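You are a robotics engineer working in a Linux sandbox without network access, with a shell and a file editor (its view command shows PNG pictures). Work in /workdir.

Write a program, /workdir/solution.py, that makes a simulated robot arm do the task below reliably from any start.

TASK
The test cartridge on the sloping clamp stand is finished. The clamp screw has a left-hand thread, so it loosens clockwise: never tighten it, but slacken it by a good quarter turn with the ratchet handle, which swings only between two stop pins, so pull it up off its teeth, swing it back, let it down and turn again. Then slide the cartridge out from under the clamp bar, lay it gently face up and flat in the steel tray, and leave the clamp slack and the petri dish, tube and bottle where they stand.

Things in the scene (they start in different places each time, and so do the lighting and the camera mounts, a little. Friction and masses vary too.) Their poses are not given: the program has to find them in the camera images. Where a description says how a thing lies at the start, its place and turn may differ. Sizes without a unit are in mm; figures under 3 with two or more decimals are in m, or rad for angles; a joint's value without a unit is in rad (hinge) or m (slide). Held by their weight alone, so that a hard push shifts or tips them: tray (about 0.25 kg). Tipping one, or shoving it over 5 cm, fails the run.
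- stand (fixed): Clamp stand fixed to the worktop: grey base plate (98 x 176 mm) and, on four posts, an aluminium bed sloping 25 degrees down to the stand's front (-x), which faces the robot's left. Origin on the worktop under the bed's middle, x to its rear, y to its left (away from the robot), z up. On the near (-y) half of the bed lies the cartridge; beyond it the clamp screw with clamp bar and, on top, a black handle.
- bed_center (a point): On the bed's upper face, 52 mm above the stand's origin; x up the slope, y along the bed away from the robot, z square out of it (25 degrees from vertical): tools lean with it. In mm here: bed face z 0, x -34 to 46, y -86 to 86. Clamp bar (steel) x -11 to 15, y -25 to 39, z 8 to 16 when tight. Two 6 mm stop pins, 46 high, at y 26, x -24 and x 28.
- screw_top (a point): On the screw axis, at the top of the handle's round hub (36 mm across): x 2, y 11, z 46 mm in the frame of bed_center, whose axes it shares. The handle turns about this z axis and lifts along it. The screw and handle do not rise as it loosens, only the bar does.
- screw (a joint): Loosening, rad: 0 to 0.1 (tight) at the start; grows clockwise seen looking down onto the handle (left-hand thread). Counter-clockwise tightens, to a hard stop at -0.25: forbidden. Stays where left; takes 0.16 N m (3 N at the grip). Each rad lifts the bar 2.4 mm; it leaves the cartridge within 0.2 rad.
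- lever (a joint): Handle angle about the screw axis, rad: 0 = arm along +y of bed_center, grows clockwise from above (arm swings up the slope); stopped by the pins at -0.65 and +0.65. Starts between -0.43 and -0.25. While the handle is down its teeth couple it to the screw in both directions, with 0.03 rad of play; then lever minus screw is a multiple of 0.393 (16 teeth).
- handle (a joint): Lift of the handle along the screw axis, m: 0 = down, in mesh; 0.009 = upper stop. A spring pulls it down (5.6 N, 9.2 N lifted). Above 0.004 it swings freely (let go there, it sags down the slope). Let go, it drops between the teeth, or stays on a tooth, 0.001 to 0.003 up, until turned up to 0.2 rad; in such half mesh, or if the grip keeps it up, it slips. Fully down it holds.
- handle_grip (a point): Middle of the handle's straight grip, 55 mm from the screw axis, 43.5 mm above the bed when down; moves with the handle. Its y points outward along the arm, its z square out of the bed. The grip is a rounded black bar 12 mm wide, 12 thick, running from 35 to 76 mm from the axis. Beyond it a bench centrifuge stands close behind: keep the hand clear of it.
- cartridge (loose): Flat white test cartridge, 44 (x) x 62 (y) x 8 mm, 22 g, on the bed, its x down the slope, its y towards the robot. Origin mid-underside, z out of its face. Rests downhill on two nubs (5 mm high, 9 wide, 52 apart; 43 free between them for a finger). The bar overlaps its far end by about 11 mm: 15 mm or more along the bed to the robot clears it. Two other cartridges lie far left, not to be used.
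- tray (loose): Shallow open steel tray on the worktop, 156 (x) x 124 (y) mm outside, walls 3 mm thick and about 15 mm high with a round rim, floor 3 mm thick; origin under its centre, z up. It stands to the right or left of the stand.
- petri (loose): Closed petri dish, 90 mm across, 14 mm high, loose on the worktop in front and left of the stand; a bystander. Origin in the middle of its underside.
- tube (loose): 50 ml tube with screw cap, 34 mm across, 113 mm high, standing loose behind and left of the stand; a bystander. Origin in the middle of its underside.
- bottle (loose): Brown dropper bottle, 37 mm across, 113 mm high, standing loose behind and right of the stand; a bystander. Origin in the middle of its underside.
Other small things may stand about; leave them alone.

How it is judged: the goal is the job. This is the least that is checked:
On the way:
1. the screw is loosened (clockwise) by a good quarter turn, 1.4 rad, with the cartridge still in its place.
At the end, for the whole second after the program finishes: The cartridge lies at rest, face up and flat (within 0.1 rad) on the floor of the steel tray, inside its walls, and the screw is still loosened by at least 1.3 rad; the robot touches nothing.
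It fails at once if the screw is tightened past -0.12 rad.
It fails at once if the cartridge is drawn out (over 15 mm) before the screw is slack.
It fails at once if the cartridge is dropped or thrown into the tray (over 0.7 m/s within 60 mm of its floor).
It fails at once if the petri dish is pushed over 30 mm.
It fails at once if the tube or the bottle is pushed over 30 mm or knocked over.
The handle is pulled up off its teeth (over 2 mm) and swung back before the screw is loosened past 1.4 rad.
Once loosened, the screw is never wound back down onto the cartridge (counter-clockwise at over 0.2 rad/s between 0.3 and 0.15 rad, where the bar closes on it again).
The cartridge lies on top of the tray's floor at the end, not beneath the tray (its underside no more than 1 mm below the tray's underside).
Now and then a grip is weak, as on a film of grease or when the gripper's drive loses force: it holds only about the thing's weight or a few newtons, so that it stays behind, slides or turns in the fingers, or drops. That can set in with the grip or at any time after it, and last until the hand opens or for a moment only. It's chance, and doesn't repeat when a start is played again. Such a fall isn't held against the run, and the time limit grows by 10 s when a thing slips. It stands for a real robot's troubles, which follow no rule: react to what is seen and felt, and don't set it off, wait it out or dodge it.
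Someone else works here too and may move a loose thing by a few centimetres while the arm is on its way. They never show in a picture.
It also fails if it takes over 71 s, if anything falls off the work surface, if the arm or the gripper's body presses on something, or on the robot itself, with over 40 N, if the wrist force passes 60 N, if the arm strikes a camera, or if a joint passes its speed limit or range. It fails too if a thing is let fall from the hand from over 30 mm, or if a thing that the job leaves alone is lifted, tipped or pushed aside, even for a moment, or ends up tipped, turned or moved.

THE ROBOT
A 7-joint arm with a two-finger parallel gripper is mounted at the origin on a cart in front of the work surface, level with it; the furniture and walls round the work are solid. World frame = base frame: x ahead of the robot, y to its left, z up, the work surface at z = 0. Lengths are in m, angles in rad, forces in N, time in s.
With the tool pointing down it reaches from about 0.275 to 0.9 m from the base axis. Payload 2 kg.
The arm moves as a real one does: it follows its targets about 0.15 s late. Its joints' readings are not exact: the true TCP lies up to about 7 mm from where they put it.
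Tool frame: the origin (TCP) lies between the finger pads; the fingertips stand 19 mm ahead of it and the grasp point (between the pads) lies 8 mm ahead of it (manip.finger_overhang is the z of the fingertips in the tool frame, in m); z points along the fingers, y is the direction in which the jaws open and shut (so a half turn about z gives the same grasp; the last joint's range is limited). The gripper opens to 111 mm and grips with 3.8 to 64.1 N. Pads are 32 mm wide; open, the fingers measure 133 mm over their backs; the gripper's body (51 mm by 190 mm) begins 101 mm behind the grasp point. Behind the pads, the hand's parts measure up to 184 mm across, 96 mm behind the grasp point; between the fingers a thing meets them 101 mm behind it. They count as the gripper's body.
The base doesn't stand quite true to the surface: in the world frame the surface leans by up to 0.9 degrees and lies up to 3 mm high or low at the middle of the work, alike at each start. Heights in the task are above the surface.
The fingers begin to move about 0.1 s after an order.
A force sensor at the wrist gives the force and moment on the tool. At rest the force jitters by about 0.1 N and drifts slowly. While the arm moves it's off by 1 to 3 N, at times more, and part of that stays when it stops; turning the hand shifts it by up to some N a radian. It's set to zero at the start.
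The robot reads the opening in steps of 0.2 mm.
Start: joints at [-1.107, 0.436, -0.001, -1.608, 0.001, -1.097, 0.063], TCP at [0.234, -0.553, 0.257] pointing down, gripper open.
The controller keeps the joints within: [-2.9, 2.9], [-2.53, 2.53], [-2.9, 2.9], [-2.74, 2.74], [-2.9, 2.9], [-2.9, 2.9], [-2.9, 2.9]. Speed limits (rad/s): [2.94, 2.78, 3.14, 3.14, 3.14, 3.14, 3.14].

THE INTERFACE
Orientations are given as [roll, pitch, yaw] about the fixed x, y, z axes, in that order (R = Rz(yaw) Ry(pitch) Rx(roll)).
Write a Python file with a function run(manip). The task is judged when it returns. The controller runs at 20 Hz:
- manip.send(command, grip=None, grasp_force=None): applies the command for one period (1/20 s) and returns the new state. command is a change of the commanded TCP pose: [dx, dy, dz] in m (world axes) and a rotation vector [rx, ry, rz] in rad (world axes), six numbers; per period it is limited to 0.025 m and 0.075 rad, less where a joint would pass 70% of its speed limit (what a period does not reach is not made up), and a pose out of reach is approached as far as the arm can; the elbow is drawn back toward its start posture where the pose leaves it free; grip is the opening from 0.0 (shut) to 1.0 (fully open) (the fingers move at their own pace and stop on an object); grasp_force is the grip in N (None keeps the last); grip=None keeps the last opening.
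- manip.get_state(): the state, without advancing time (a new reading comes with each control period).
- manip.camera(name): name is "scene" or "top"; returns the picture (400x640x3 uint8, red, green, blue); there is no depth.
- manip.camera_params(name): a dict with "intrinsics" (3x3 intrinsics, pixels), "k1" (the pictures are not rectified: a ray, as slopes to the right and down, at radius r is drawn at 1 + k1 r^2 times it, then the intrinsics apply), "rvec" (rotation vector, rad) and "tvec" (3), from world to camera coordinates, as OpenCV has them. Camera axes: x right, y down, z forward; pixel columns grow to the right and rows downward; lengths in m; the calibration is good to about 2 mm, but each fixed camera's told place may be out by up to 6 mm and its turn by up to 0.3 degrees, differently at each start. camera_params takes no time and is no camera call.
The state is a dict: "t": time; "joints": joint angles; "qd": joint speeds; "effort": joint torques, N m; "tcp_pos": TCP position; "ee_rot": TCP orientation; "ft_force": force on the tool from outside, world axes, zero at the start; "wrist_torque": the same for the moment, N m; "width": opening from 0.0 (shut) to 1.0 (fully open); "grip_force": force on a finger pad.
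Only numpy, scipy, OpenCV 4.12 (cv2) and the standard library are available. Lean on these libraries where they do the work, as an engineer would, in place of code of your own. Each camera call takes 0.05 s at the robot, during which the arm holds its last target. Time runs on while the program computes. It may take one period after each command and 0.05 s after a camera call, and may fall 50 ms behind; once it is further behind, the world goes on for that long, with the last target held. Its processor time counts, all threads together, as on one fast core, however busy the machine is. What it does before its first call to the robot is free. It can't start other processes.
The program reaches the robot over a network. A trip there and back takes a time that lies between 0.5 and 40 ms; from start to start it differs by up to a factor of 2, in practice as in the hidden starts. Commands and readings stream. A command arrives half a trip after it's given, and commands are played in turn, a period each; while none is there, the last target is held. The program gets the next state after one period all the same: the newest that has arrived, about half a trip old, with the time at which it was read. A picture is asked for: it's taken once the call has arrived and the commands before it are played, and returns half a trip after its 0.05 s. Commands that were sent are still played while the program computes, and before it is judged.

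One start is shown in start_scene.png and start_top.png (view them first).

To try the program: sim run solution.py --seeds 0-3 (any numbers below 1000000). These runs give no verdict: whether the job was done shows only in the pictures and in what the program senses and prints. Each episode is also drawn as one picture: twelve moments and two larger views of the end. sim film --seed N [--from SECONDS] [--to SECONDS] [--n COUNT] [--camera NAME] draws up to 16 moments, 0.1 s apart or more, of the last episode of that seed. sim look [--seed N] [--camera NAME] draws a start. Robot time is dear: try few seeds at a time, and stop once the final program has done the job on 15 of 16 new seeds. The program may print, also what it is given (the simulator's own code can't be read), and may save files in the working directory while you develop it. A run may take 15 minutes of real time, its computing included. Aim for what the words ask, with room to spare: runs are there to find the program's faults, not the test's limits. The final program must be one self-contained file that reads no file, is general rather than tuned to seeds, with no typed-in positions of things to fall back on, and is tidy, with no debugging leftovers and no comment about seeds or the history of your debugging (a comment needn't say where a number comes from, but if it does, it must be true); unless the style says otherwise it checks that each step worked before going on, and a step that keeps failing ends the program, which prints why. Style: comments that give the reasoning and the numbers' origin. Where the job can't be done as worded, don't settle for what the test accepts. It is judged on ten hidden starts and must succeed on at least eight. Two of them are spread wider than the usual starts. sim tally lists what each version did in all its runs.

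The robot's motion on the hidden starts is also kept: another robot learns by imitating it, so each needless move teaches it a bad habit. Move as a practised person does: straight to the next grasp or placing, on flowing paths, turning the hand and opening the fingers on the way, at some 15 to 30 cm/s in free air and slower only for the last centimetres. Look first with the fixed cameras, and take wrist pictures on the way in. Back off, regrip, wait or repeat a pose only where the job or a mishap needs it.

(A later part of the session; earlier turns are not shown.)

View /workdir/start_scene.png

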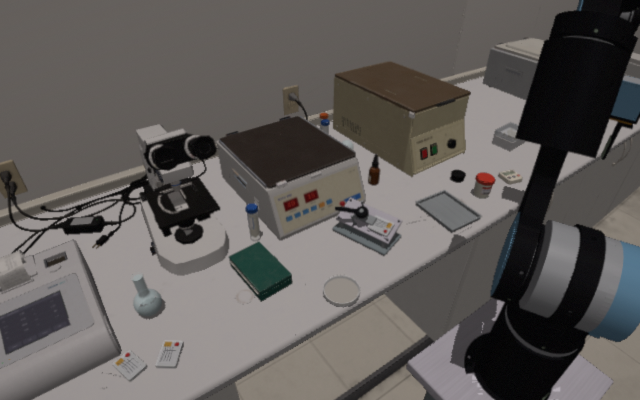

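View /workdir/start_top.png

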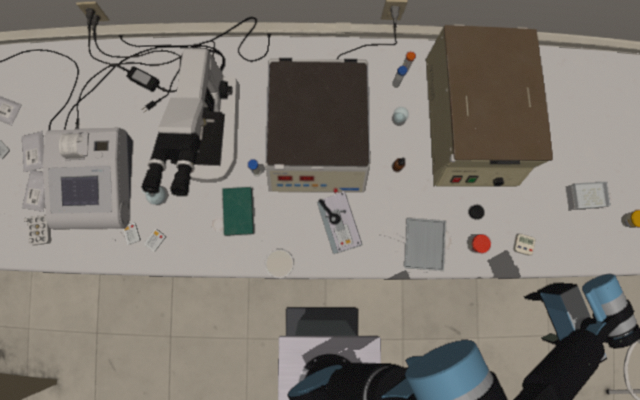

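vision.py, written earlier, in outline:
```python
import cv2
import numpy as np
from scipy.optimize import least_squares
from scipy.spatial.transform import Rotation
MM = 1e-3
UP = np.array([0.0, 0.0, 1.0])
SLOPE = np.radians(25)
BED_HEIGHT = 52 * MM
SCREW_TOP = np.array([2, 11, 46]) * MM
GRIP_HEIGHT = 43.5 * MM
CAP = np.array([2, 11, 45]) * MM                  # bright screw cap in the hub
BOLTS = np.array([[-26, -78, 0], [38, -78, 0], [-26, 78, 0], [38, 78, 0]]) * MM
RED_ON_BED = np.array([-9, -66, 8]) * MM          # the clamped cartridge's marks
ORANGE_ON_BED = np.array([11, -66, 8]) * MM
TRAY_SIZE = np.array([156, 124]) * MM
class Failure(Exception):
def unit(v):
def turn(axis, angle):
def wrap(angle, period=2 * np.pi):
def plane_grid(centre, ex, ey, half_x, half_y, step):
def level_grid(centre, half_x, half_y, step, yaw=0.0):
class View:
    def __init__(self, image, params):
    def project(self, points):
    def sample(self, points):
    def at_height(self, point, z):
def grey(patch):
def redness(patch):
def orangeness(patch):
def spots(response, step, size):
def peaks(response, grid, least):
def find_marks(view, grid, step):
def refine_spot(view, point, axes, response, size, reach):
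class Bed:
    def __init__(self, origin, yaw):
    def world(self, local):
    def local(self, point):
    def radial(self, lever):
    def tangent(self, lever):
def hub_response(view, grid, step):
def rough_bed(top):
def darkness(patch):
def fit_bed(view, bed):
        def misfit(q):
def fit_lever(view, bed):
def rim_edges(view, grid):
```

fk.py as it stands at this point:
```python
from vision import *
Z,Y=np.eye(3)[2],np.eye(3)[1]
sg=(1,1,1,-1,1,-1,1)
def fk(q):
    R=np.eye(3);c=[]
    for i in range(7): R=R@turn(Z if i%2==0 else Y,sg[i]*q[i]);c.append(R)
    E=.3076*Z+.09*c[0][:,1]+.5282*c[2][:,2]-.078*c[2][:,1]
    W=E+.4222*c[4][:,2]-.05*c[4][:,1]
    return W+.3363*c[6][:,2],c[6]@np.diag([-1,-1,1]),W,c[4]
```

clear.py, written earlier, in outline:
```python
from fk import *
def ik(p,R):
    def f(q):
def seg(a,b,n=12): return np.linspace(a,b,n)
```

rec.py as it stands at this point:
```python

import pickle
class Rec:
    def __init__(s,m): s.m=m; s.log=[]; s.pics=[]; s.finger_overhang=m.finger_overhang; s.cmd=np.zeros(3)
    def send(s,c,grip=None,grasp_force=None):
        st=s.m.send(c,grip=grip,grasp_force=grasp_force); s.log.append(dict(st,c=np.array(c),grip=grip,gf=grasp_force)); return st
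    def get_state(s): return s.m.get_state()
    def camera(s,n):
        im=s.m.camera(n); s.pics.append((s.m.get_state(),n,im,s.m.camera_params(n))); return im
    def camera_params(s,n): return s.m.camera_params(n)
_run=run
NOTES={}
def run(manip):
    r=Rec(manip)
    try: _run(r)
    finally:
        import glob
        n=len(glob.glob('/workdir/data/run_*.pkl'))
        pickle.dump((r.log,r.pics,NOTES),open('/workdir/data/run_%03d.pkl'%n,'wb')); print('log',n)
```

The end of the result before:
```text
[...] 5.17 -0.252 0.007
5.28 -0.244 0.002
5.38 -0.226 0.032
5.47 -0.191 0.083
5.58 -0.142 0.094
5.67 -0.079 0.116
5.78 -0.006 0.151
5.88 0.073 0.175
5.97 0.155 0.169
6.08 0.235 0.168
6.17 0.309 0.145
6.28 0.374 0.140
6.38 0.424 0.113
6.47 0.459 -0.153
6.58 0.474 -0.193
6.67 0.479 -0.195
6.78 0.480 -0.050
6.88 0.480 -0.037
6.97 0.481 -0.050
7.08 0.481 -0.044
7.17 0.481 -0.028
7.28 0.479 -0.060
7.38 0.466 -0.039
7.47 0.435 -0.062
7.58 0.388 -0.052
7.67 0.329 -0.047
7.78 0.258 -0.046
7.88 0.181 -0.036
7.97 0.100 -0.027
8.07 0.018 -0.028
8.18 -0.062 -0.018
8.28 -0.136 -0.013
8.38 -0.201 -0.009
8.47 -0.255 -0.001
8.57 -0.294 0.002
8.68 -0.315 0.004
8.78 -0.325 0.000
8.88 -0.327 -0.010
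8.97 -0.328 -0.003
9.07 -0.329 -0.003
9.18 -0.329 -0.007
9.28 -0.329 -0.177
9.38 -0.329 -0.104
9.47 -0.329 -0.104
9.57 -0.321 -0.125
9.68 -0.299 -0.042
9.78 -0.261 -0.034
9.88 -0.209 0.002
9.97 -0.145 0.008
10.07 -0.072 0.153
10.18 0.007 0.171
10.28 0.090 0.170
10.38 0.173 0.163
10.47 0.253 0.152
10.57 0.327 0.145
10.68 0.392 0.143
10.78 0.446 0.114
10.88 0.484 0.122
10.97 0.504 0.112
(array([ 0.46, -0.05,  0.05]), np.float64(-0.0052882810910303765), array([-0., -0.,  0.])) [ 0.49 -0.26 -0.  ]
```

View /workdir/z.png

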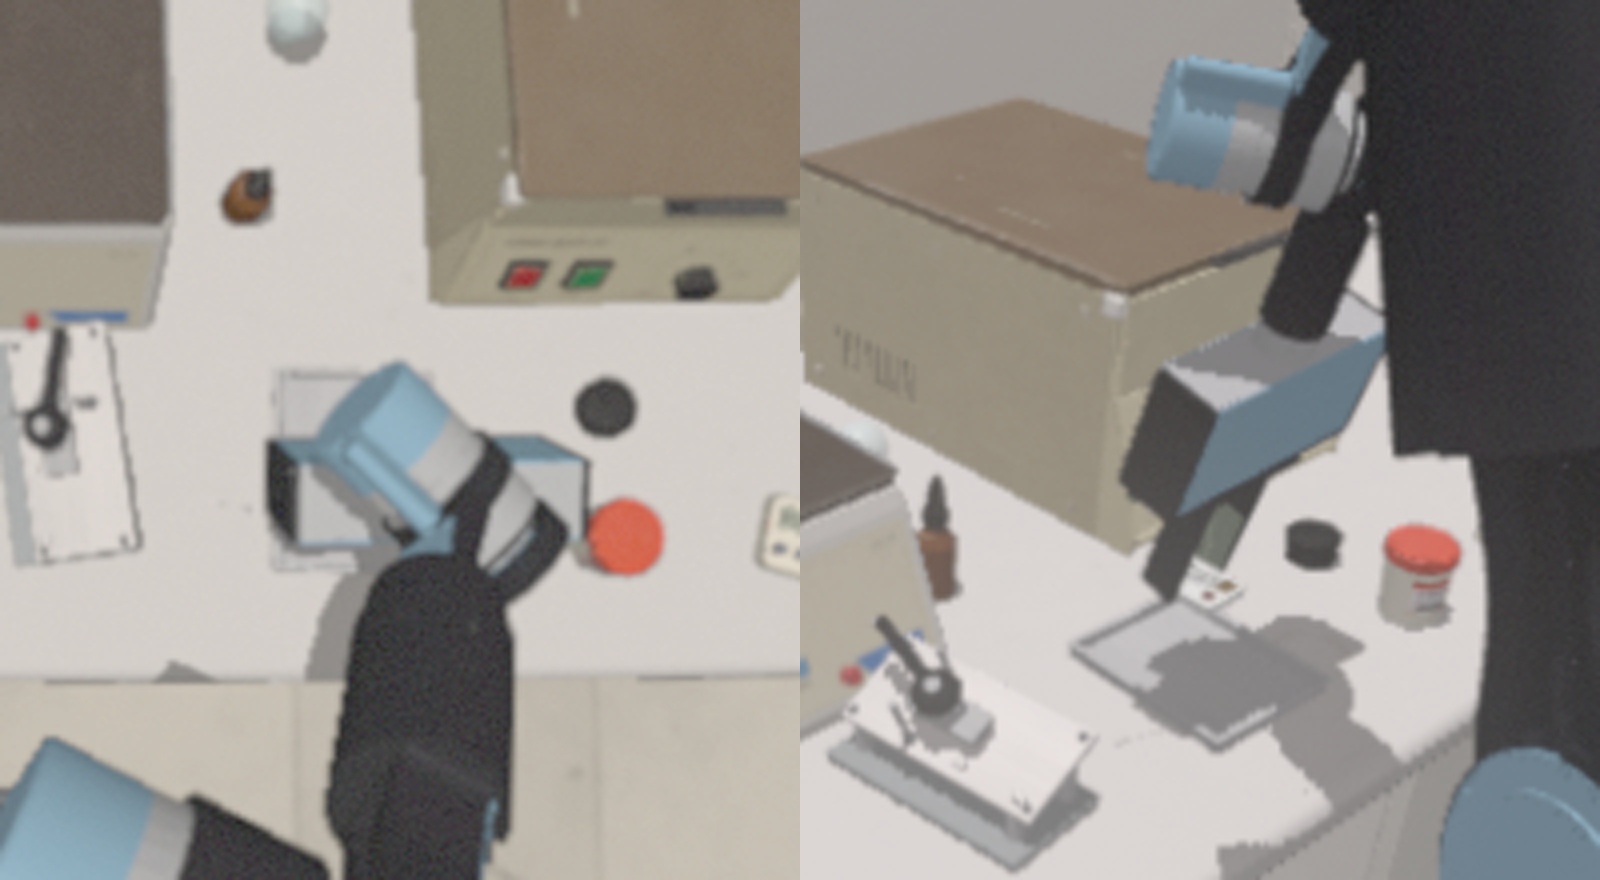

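```bash
cd /workdir; cat > e2.py <<'E'

def run(manip):
    arm = Arm(manip)
    views = arm.look("top", "scene")
    rough = rough_bed(views[0])
    fits = [fit_bed(v, rough) for v in views]
    lever = np.mean([fit_lever(v, b) for v, b in zip(views, fits)])
    bed = Bed((fits[0].origin + fits[1].origin) / 2+[0,0,-.003], (fits[0].yaw + fits[1].yaw) / 2)
    NOTES.update(o=bed.origin, yaw=bed.yaw, L=lever, marks=[], fits=[f.origin for f in fits])
    r = Ratchet(arm, bed, lever); r.radius=.057
    r.grip()
    r.centre-=.003*bed.radial(r.lever); r.radius=.06
    NOTES['samples'] = r.samples
    def sweep(target,pull,speed=.4,gain=.15):
        start=r.lever;n=int(abs(target-start)/speed/DT)
        for i in range(1,n+1):
            r.lever=start+(target-start)*i/n; r.follow(pull,gain)
        for i in range(6): r.follow(pull,gain)
        mark(arm,'at %.2f'%target)
    for i in range(15): r.follow(-6,.15)
    sweep(.45,-6);sweep(.1,-6);sweep(.45,-6)
    base=r.lift
    for h,tg in ((4.5,0.),(3.5,.45),(2.5,0.),(1.8,.45),(1.2,.0)):
        l0=r.lift
        for i in range(1,11): r.lift=l0+(base+h*MM-l0)*min(1,i/6); r.follow(0,0)
        sweep(tg,0,gain=0)
    arm.hold(4,.04)
E
cat vision.py body.py e2.py rec.py > x.py; sim run x.py --seeds 0
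cat > plot.py <<'E'
import sys,pickle
from vision import *
def plot(t,series,fn='z.png',W=1800,H=230):
    out=[]
    for name,ys in series:
        im=np.full((H,W,3),255,np.uint8);ys=np.atleast_2d(ys);lo,hi=np.nanmin(ys),np.nanmax(ys)+1e-9
        X=(50+(t-t[0])/(t[-1]-t[0])*(W-60));Yf=lambda y:H-12-(y-lo)/(hi-lo)*(H-24)
        st=10**np.floor(np.log10(hi-lo));st=st/5 if (hi-lo)/st<2 else st/2 if (hi-lo)/st<5 else st
        for v in np.arange(np.ceil(lo/st),hi/st)*st:
            cv2.line(im,(50,int(Yf(v))),(W,int(Yf(v))),(215,215,215));cv2.putText(im,'%.3g'%v,(2,int(Yf(v))+4),0,.4,(0,0,0))
        for s in range(int(t[0])+1,int(t[-1])+1):
            x=int(np.interp(s,t,X));cv2.line(im,(x,0),(x,H),(215,215,215));cv2.putText(im,str(s),(x,H-2),0,.4,(0,0,0))
        for y,c in zip(ys,[(200,0,0),(0,150,0),(0,0,220),(0,0,0),(200,0,200),(0,180,180),(200,200,0)]): cv2.polylines(im,[np.c_[X,Yf(y)].astype(np.int32)],False,c,1,cv2.LINE_AA)
        cv2.putText(im,name,(60,16),0,.55,(0,0,0));im[-1]=0;out.append(im)
    cv2.imwrite(fn,np.vstack(out))
if __name__=='__main__':
    log,pics,N=pickle.load(open('data/run_%03d.pkl'%int(sys.argv[1]),'rb'))
    log=[s for s in log if float(sys.argv[2])<=s['t']<=float(sys.argv[3])]
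    bed=Bed(N['o'],N['yaw']);t=np.array([s['t'] for s in log])
    R=Rotation.from_euler('xyz',[s['ee_rot'] for s in log]).as_matrix();j=R[:,:,1]@bed.R;a=np.arctan2(-j[:,1],j[:,0])
    P=np.array([s['tcp_pos'] for s in log])+.008*R[:,:,2];F=np.array([s['ft_force'] for s in log]);T=np.array([s['wrist_torque'] for s in log])
    rad=np.array([bed.radial(x) for x in a]);F0=F[0];T0=T[0]
    ax=.222*R[:,:,2]-.058*rad;ax/=-np.linalg.norm(ax,axis=1)[:,None]
    plot(t,[('angle',a),('height',bed.local(P)[:,2]*1e3),('M',[((T-T0)*ax).sum(1)]),('F rad(b) tan(g) ax(r)',[((F-F0)*rad).sum(1),((F-F0)*R[:,:,1]).sum(1),(F-F0)@bed.normal]),('joints',np.array([s['joints'] for s in log]).T)])
E
python3 plot.py 2 4.2 100
```

View /workdir/z.png

```text
seed 0: ran (21.2 s, 0.07 s of it while the program computed)
  peaks (forces smoothed over 0.04 s; joint_speed as a share of its limit): {'wrist_N': 10.22, 'joint_speed': 0.22}
  printed:
    4.74 touch w 23.4 off 3.4 dT 0.04
    5.14 gripped 11.7 49.7
    7.89 at 0.45
    9.04 at 0.10
    10.19 at 0.45
    12.09 at 0.00
    13.99 at 0.45
    15.89 at 0.00
    17.79 at 0.45
    19.69 at 0.00
    log 2
seed 0 drawn, picture: /workdir/pics/film_21_0.png
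1 run
```

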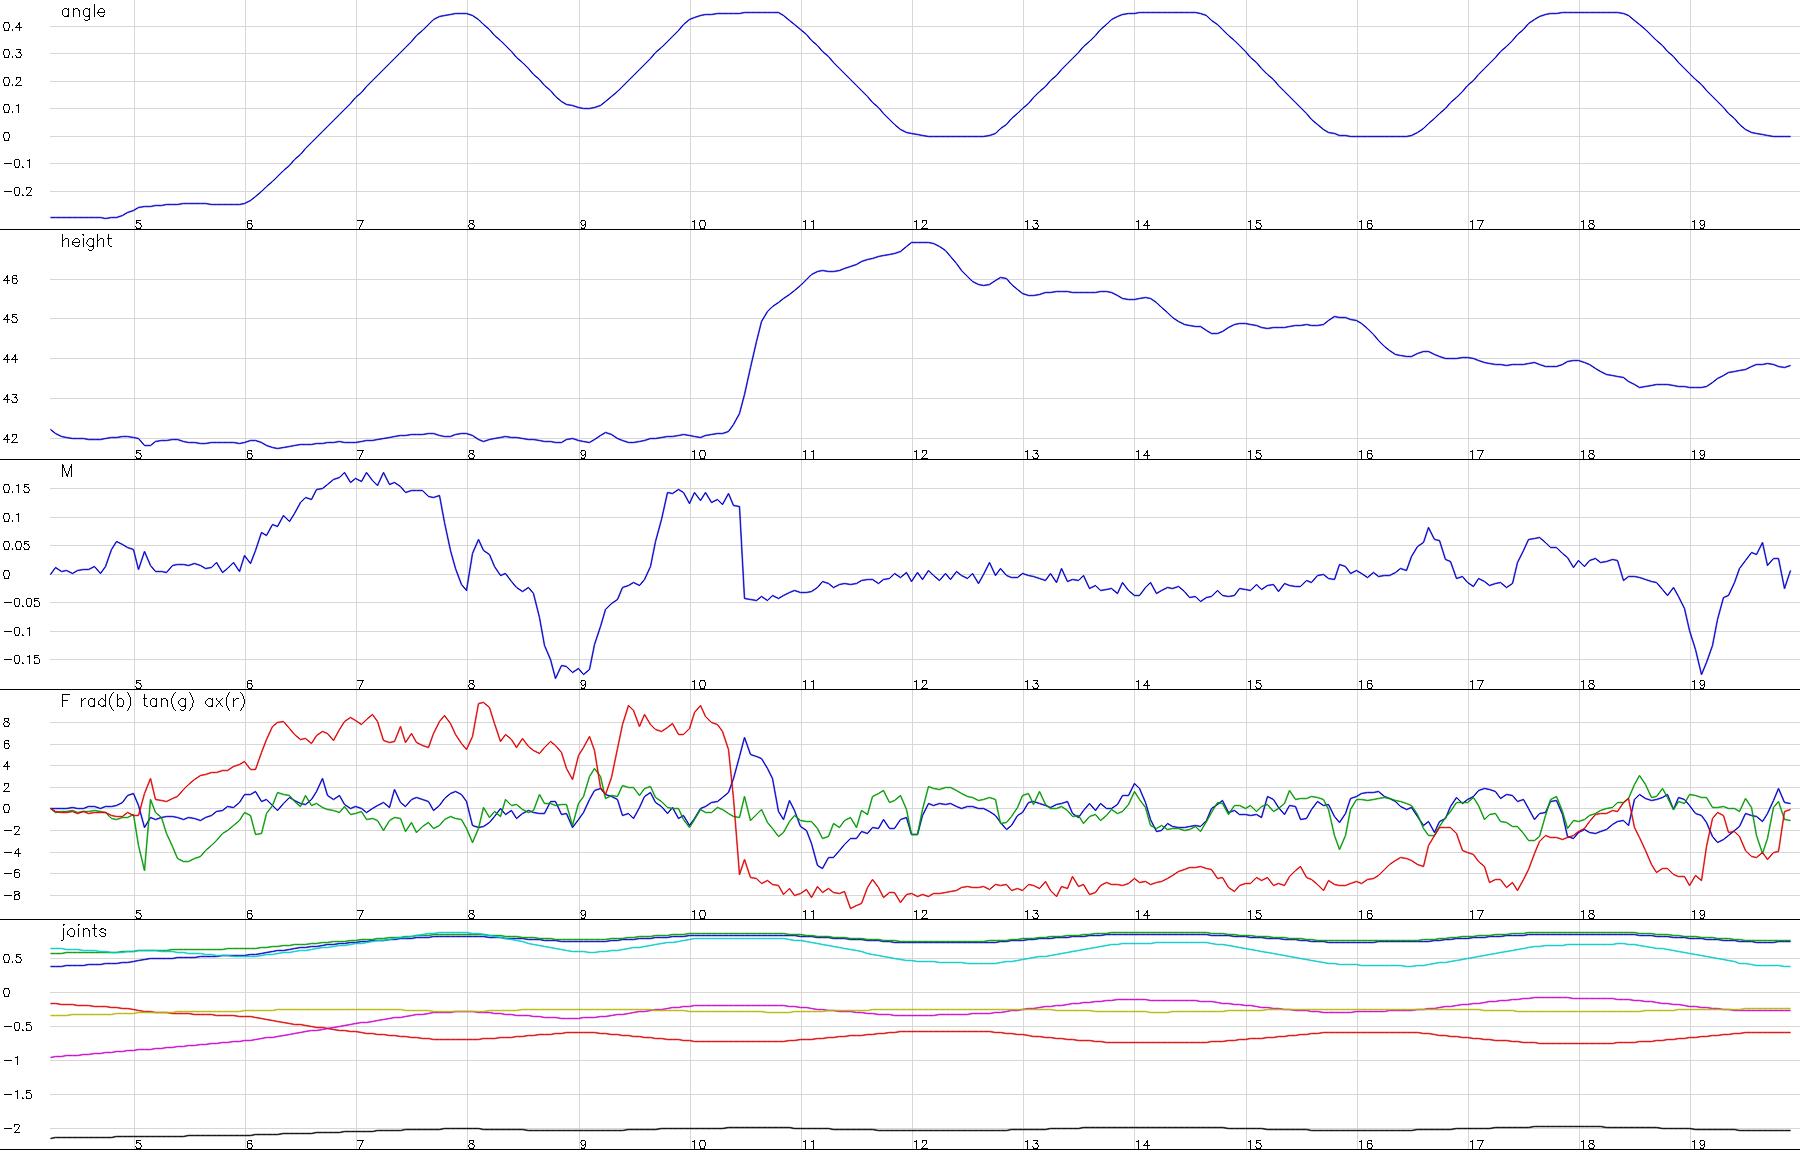

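```bash
cd /workdir; python3 - <<'E'
s=open('e2.py').read()
a=s.index("    for i in range(15)");b=s.index("    arm.hold(4,.04)")
s=s[:a]+'''    arm.hold(4,.014)
    def loose(target,speed=.4):
        start=r.lever;n=int(abs(target-start)/speed/DT)
        for i in range(1,n+1):
            r.lever=start+(target-start)*i/n; arm.step(*r.pose())
        arm.hold(6)
    loose(.5);loose(.1);loose(.45)
    arm.hold(5,0.,15)
    for i in range(10): r.follow(-4,.15)
    sweep(.1,-4);sweep(.45,-4)
    arm.hold(3,0.,50)
    for i in range(15): r.follow(-20,.15)
    sweep(.1,-20);sweep(.45,-20)
'''+s[b:]
open('e3.py','w').write(s)
E
cat vision.py body.py e3.py rec.py > x.py; sim run x.py --seeds 0; python3 plot.py 3 4.2 100
```

View /workdir/z.png

```text
seed 0: ran (17.7 s, 0.07 s of it while the program computed)
  peaks (forces smoothed over 0.04 s; joint_speed as a share of its limit): {'wrist_N': 20.27, 'joint_speed': 0.22}
  printed:
    4.74 touch w 23.4 off 3.4 dT 0.04
    5.14 gripped 11.7 49.7
    11.84 at 0.10
    12.99 at 0.45
    15.04 at 0.10
    16.19 at 0.45
    log 3
seed 0 drawn, picture: /workdir/pics/film_22_0.png
1 run
```

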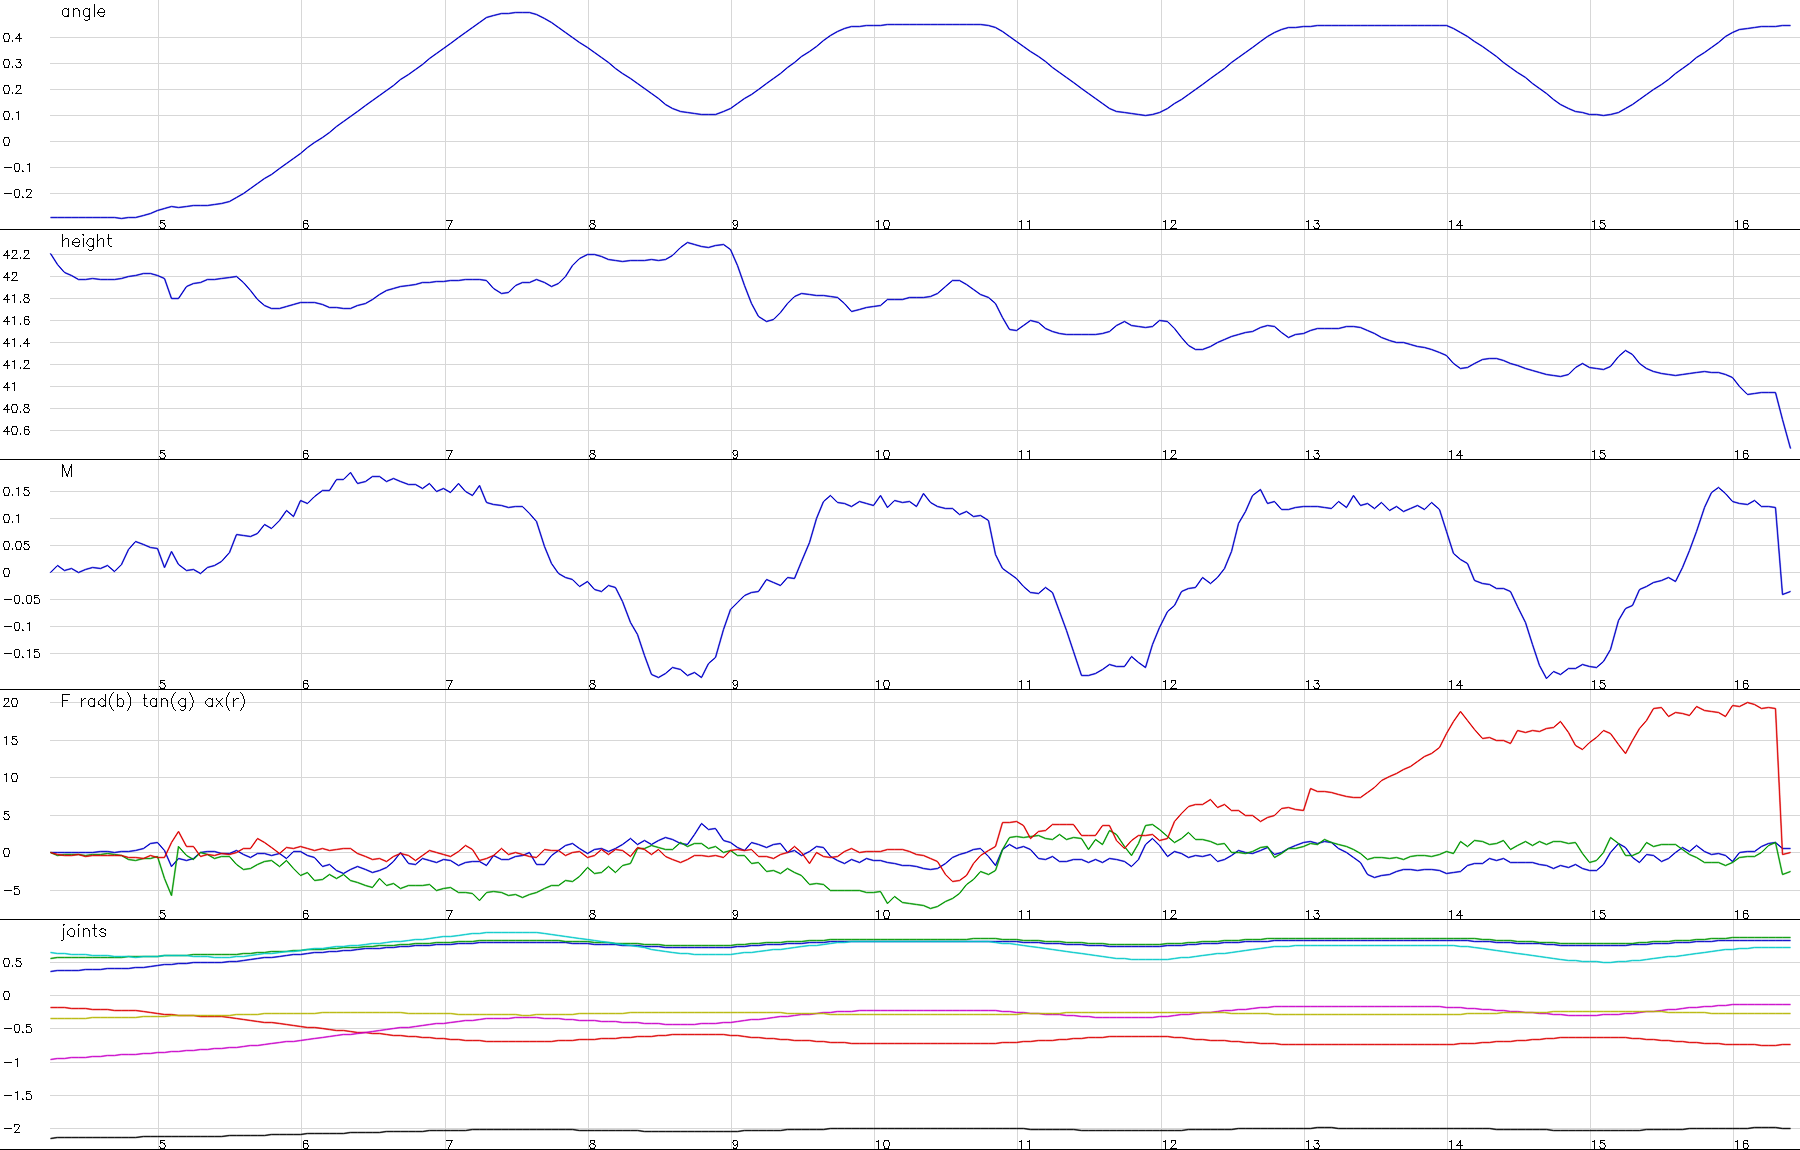

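```bash
cd /workdir; cat > ctl.py <<'E'
from fk import *
import pickle
q0=np.array([-1.107,0.436,-0.001,-1.608,0.001,-1.097,0.063])
def jac(q):
    R=np.eye(3);c=[]
    for i in range(7): R=R@turn(Z if i%2==0 else Y,sg[i]*q[i]);c.append(R)
    S=.3076*Z+.09*c[0][:,1];E=S+.5282*c[2][:,2]-.078*c[2][:,1];W=E+.4222*c[4][:,2]-.05*c[4][:,1];P=W+.3363*c[6][:,2]
    o=[0*Z,S,S,E,E,W,W];ax=[sg[i]*c[i][:,2 if i%2==0 else 1] for i in range(7)]
    return P,c[6]@np.diag([-1,-1,1]),np.array([np.r_[np.cross(a,P-p),a] for a,p in zip(ax,o)]).T
if __name__=='__main__':
  np.set_printoptions(precision=3,suppress=True,linewidth=200)
  A=[];b=[]
  for r in (0,1,2):
    log=pickle.load(open('data/run_%03d.pkl'%r,'rb'))[0]
    for i in range(0,len(log)-5,5):
        qa,qb=log[i]['joints'],log[i+5]['joints'];q=(qa+qb)/2
        n=np.linalg.svd(jac(q)[2])[2][-1];n*=np.sign(n[2])
        A.append(n*(q0-q));b.append(n@(qb-qa)/5)
        if r==1 and i%20==0: print(log[i]['t'],q,n,b[-1].round(4),(n@(q0-q)).round(3))
  A=np.array(A);x=np.linalg.lstsq(A,b,rcond=None)[0];print(x,np.std(b),np.std(A@x-b))
E
python3 ctl.py
```

```text
0.275 [-1.097  0.431 -0.001 -1.621  0.001 -1.091  0.07 ] [-0.502 -0.14   0.709 -0.16  -0.334  0.021  0.296] 0.0002 -0.0
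1.275 [-0.718  0.223  0.043 -2.019 -0.144 -0.802  0.127] [-0.602 -0.127  0.706 -0.147 -0.221 -0.009  0.227] -0.0047 0.072
2.275 [-0.118  0.171  0.109 -2.309 -0.685 -0.522  0.325] [-0.632 -0.114  0.698 -0.138 -0.193 -0.066  0.201] -0.0101 0.273
3.275 [ 0.267  0.456  0.006 -2.178 -0.953 -0.471  0.636] [-0.513 -0.114  0.612 -0.132 -0.412 -0.196  0.351] -0.0105 0.157
4.275 [ 0.375  0.565 -0.172 -2.143 -0.937 -0.35   0.626] [-0.406 -0.133  0.478 -0.116 -0.567 -0.182  0.47 ] -0.0109 -0.021
5.275 [ 0.516  0.62  -0.324 -2.117 -0.801 -0.298  0.625] [-0.304 -0.138  0.356 -0.105 -0.654 -0.124  0.554] -0.0102 -0.156
6.275 [ 0.779  0.798 -0.639 -2.039 -0.482 -0.293  1.018] [-0.159 -0.153  0.222 -0.096 -0.709 -0.048  0.623] -0.0046 -0.443
7.275 [ 0.797  0.79  -0.654 -2.022 -0.424 -0.327  0.986] [-0.166 -0.165  0.244 -0.099 -0.703 -0.046  0.616] -0.0033 -0.341
8.275 [ 0.599  0.642 -0.407 -2.074 -0.574 -0.311  0.427] [-0.251 -0.139  0.31  -0.108 -0.677 -0.069  0.589] -0.0069 -0.018
9.275 [ 0.582  0.654 -0.398 -2.074 -0.51  -0.282  0.243] [-0.224 -0.124  0.274 -0.108 -0.69  -0.042  0.609] -0.0075 0.036
10.275 [ 0.789  0.806 -0.662 -2.019 -0.236 -0.258  0.556] [-0.122 -0.128  0.187 -0.1   -0.712  0.015  0.645] -0.0018 -0.138
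11.275 [ 0.863  0.875 -0.763 -1.984 -0.12  -0.316  0.795] [-0.112 -0.157  0.209 -0.101 -0.708  0.023  0.638] 0.003 -0.16
12.275 [ 0.916  0.682 -0.714 -2.24  -0.313 -0.174  0.502] [-0.096 -0.099  0.12  -0.089 -0.716  0.019  0.667] -0.0062 -0.287
13.275 [ 0.852  0.786 -0.692 -2.274 -0.184 -0.029  0.354] [-0.017 -0.014  0.004 -0.081 -0.712  0.075  0.693] -0.0091 -0.427
14.4 [ 0.843  0.8   -0.687 -2.264 -0.069 -0.024  0.241] [-0.012 -0.012  0.011 -0.084 -0.707  0.079  0.698] -0.0057 -0.278
15.4 [ 0.931  0.72  -0.759 -2.283 -0.005 -0.107  0.166] [-0.045 -0.06   0.077 -0.09  -0.706  0.066  0.691] -0.003 -0.035
16.4 [-0.112  0.345 -0.241 -2.071  0.181 -0.462 -0.513] [-0.436 -0.151  0.555 -0.144 -0.496  0.07   0.455] 0.0065 0.794
17.525 [-0.462  0.535 -0.019 -2.031  0.339 -0.351 -0.792] [-0.314 -0.092  0.438 -0.141 -0.595  0.123  0.558] 0.0023 0.747
18.525 [-0.506  0.603  0.039 -2.056  0.338 -0.254 -0.803] [-0.232 -0.063  0.334 -0.13  -0.646  0.12   0.618] 0.0019 0.73
19.525 [-0.524  0.627  0.062 -2.065  0.321 -0.219 -0.792] [-0.2   -0.053  0.291 -0.125 -0.661  0.115  0.638] 0.0015 0.706
20.525 [-0.531  0.448  0.026 -2.106  0.294 -0.36  -0.783] [-0.362 -0.093  0.481 -0.146 -0.555  0.109  0.536] 0.0003 0.659
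[0.    0.038 0.031 0.031 0.033 0.039 0.   ] 0.004277255685885729 0.0004885101134741547
```

```bash
cd /workdir; cat > lean.py <<'E'
from ctl import *
from clear import clearance
Wt=np.array([0,1,1,1,1,1,0])*.035
def hp(a,n,l): j=np.cross(a,n);return turn(j,np.radians(l))@np.c_[a,j,-n]
def simul(keys):
    q=q0.copy();p0,R0,_=jac(q);Q=[]
    for k,(p1,R1,T) in enumerate(keys):
        p1=p1-.008*R1[:,2];rv=Rotation.from_matrix(R1@R0.T).as_rotvec();n=int(T*20)
        for i in range(1,n+1):
            u=i/n;u=u*u*(3-2*u);p=p0+(p1-p0)*u;R=turn(rv,u)@R0
            for it in range(2):
                P,Rc,J=jac(q);Ji=np.linalg.pinv(J)
                q=q+Ji@np.r_[p-P,Rotation.from_matrix(R@Rc.T).as_rotvec()]+(it==0)*(np.eye(7)-Ji@J)@(Wt*(q0-q))
            Q.append(np.r_[q,k])
        p0,R0=p1,R1
    return np.array(Q)
for x,y,yaw in[(.515,-.035,8),(.48,.03,38),(.47,-.085,-3),(.525,.06,22),(.52,.1,0),(.52,.08,-25),(.51,0,-30)]:
    b=Bed([x,y,.052],np.radians(yaw));n=b.normal;print(x,y,yaw)
    for l1,l2 in((0,0),(0,8),(5,10),(8,8),(12,12)):
        g=lambda L,h=0:(b.world([.002,.011,GRIP_HEIGHT+h])+.057*b.radial(L),hp(b.radial(L),n,l1))
        Rc=hp(b.R[:,1],n,l2);c=b.world([.002,-.035,.016])
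        K=[(*g(-.34,.06),3),(*g(-.34),1.5),(*g(.08),.7),(*g(.5),1.3),(*g(.05),.7),(*g(-.4),1.4),(*g(.1),.7),(*g(.55),1),(c+.07*n,Rc,1),(c,Rc,3),(c+[0,0,.08],Rc,1)]
        o=''
        for tray,az in(([.535,.39],0),([.43,.32],0),([.46,-.25],0)):
            Rt=hp(turn(Z,az)[:,0],Z,l2)
            Q=simul(K+[(np.r_[tray,.15],Rt,2),(np.r_[tray,.02],Rt,2.5)])
            C=np.array([clearance(q[:7]) for q in Q[::3]])*1e3;k=Q[::3,7];sp=abs(np.diff(Q[:,:7],axis=0)).max(1)*20
            if not o:o='  lean %2d %2d handle: q3 %.2f eye %4.0f cf %3.0f | cart q3 %.2f eye %4.0f |'%(l1,l2,abs(Q[Q[:,7]<8,2]).max(),*C[k<8].min(0),abs(Q[Q[:,7]==9,2]).max(),C[(k>7)&(k<11),0].min())
            o+=' tray eye %4.0f qd %.1f;'%(C[k>10,0].min(),sp.max())
        print(o)
E
OMP_NUM_THREADS=1 python3 lean.py
```

```text
0.515 -0.035 8
  lean  0  0 handle: q3 0.41 eye   86 cf  23 | cart q3 0.39 eye  118 | tray eye  -44 qd 0.8; tray eye   65 qd 0.8; tray eye  170 qd 0.8;
  lean  0  8 handle: q3 0.41 eye   86 cf  23 | cart q3 0.56 eye  118 | tray eye  -12 qd 0.8; tray eye   95 qd 0.8; tray eye  206 qd 1.0;
  lean  5 10 handle: q3 0.51 eye  115 cf  24 | cart q3 0.61 eye  124 | tray eye   -4 qd 0.8; tray eye  103 qd 0.8; tray eye  212 qd 1.1;
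  lean  8  8 handle: q3 0.58 eye  127 cf  24 | cart q3 0.57 eye  129 | tray eye  -12 qd 0.8; tray eye   95 qd 0.8; tray eye  204 qd 1.0;
  lean 12 12 handle: q3 0.69 eye  133 cf  24 | cart q3 0.65 eye  135 | tray eye    4 qd 0.8; tray eye  110 qd 0.8; tray eye  214 qd 1.2;
0.48 0.03 38
  lean  0  0 handle: q3 0.54 eye  137 cf  72 | cart q3 0.61 eye  140 | tray eye  -40 qd 0.8; tray eye   65 qd 0.8; tray eye  230 qd 1.0;
  lean  0  8 handle: q3 0.54 eye  137 cf  72 | cart q3 0.72 eye  142 | tray eye  -11 qd 0.8; tray eye   95 qd 0.8; tray eye  254 qd 1.2;
  lean  5 10 handle: q3 0.67 eye  155 cf  72 | cart q3 0.75 eye  159 | tray eye   -3 qd 0.8; tray eye  103 qd 0.8; tray eye  258 qd 1.2;
  lean  8  8 handle: q3 0.72 eye  161 cf  73 | cart q3 0.75 eye  165 | tray eye  -11 qd 0.8; tray eye   95 qd 0.8; tray eye  250 qd 1.1;
  lean 12 12 handle: q3 0.77 eye  168 cf  73 | cart q3 0.77 eye  172 | tray eye    5 qd 1.0; tray eye  110 qd 1.0; tray eye  262 qd 1.2;
0.47 -0.085 -3
  lean  0  0 handle: q3 0.42 eye  132 cf  48 | cart q3 0.38 eye  172 | tray eye  -42 qd 0.7; tray eye   65 qd 0.7; tray eye  206 qd 0.8;
  lean  0  8 handle: q3 0.42 eye  132 cf  48 | cart q3 0.56 eye  174 | tray eye  -11 qd 0.7; tray eye   95 qd 0.7; tray eye  239 qd 1.0;
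  lean  5 10 handle: q3 0.52 eye  155 cf  54 | cart q3 0.61 eye  174 | tray eye   -4 qd 0.8; tray eye  103 qd 0.8; tray eye  244 qd 1.1;
  lean  8  8 handle: q3 0.59 eye  172 cf  58 | cart q3 0.57 eye  175 | tray eye  -11 qd 0.8; tray eye   95 qd 0.8; tray eye  236 qd 1.0;
  lean 12 12 handle: q3 0.70 eye  176 cf  61 | cart q3 0.67 eye  178 | tray eye    4 qd 0.8; tray eye  110 qd 0.8; tray eye  245 qd 1.2;
0.525 0.06 22
  lean  0  0 handle: q3 0.41 eye   48 cf  22 | cart q3 0.40 eye   54 | tray eye  -43 qd 0.9; tray eye   65 qd 0.9; tray eye  149 qd 0.9;
  lean  0  8 handle: q3 0.41 eye   48 cf  22 | cart q3 0.57 eye   55 | tray eye  -11 qd 0.9; tray eye   95 qd 0.9; tray eye  190 qd 1.2;
  lean  5 10 handle: q3 0.51 eye   75 cf  22 | cart q3 0.62 eye   79 | tray eye   -3 qd 0.9; tray eye  103 qd 0.9; tray eye  198 qd 1.3;
  lean  8  8 handle: q3 0.59 eye   88 cf  22 | cart q3 0.58 eye   91 | tray eye  -11 qd 0.9; tray eye   95 qd 0.9; tray eye  188 qd 1.2;
  lean 12 12 handle: q3 0.70 eye  102 cf  22 | cart q3 0.66 eye  105 | tray eye    4 qd 0.9; tray eye  110 qd 0.9; tray eye  201 qd 1.4;
0.52 0.1 0
  lean  0  0 handle: q3 0.30 eye  -26 cf   5 | cart q3 0.22 eye   -3 | tray eye  -42 qd 0.9; tray eye   64 qd 0.9; tray eye   75 qd 1.0;
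  lean  0  8 handle: q3 0.30 eye  -26 cf   5 | cart q3 0.33 eye   -2 | tray eye  -11 qd 0.9; tray eye   94 qd 0.9; tray eye  111 qd 1.3;
  lean  5 10 handle: q3 0.37 eye    3 cf  12 | cart q3 0.37 eye   14 | tray eye   -3 qd 0.9; tray eye  101 qd 0.9; tray eye  118 qd 1.4;
  lean  8  8 handle: q3 0.41 eye   20 cf  16 | cart q3 0.34 eye   24 | tray eye  -11 qd 0.9; tray eye   94 qd 0.9; tray eye  111 qd 1.3;
  lean 12 12 handle: q3 0.48 eye   34 cf  16 | cart q3 0.42 eye   35 | tray eye    4 qd 0.9; tray eye  108 qd 0.9; tray eye  126 qd 1.4;
0.52 0.08 -25
  lean  0  0 handle: q3 0.23 eye    5 cf -19 | cart q3 0.12 eye   -4 | tray eye  -46 qd 0.8; tray eye   27 qd 0.8; tray eye   27 qd 1.2;
  lean  0  8 handle: q3 0.23 eye    5 cf -19 | cart q3 0.19 eye    3 | tray eye  -13 qd 0.8; tray eye   55 qd 0.8; tray eye   56 qd 1.5;
  lean  5 10 handle: q3 0.28 eye    1 cf -14 | cart q3 0.21 eye    4 | tray eye   -5 qd 0.9; tray eye   62 qd 0.9; tray eye   63 qd 1.6;
  lean  8  8 handle: q3 0.31 eye   -0 cf -11 | cart q3 0.19 eye    3 | tray eye  -13 qd 0.9; tray eye   55 qd 0.9; tray eye   56 qd 1.5;
  lean 12 12 handle: q3 0.35 eye    7 cf  -8 | cart q3 0.24 eye   10 | tray eye    3 qd 0.9; tray eye   69 qd 0.9; tray eye   69 qd 1.7;
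0.51 0 -30
  lean  0  0 handle: q3 0.26 eye   89 cf -17 | cart q3 0.14 eye   54 | tray eye  -46 qd 0.8; tray eye   65 qd 0.8; tray eye   83 qd 1.1;
  lean  0  8 handle: q3 0.26 eye   89 cf -17 | cart q3 0.22 eye   63 | tray eye  -14 qd 0.8; tray eye   91 qd 0.8; tray eye   92 qd 1.4;
  lean  5 10 handle: q3 0.31 eye   81 cf -11 | cart q3 0.24 eye   65 | tray eye   -6 qd 0.9; tray eye   97 qd 0.9; tray eye   97 qd 1.5;
  lean  8  8 handle: q3 0.34 eye   78 cf  -8 | cart q3 0.22 eye   62 | tray eye  -14 qd 0.9; tray eye   91 qd 0.9; tray eye   92 qd 1.4;
  lean 12 12 handle: q3 0.38 eye   78 cf  -4 | cart q3 0.27 eye   68 | tray eye    3 qd 0.9; tray eye  104 qd 0.9; tray eye  104 qd 1.6;
```

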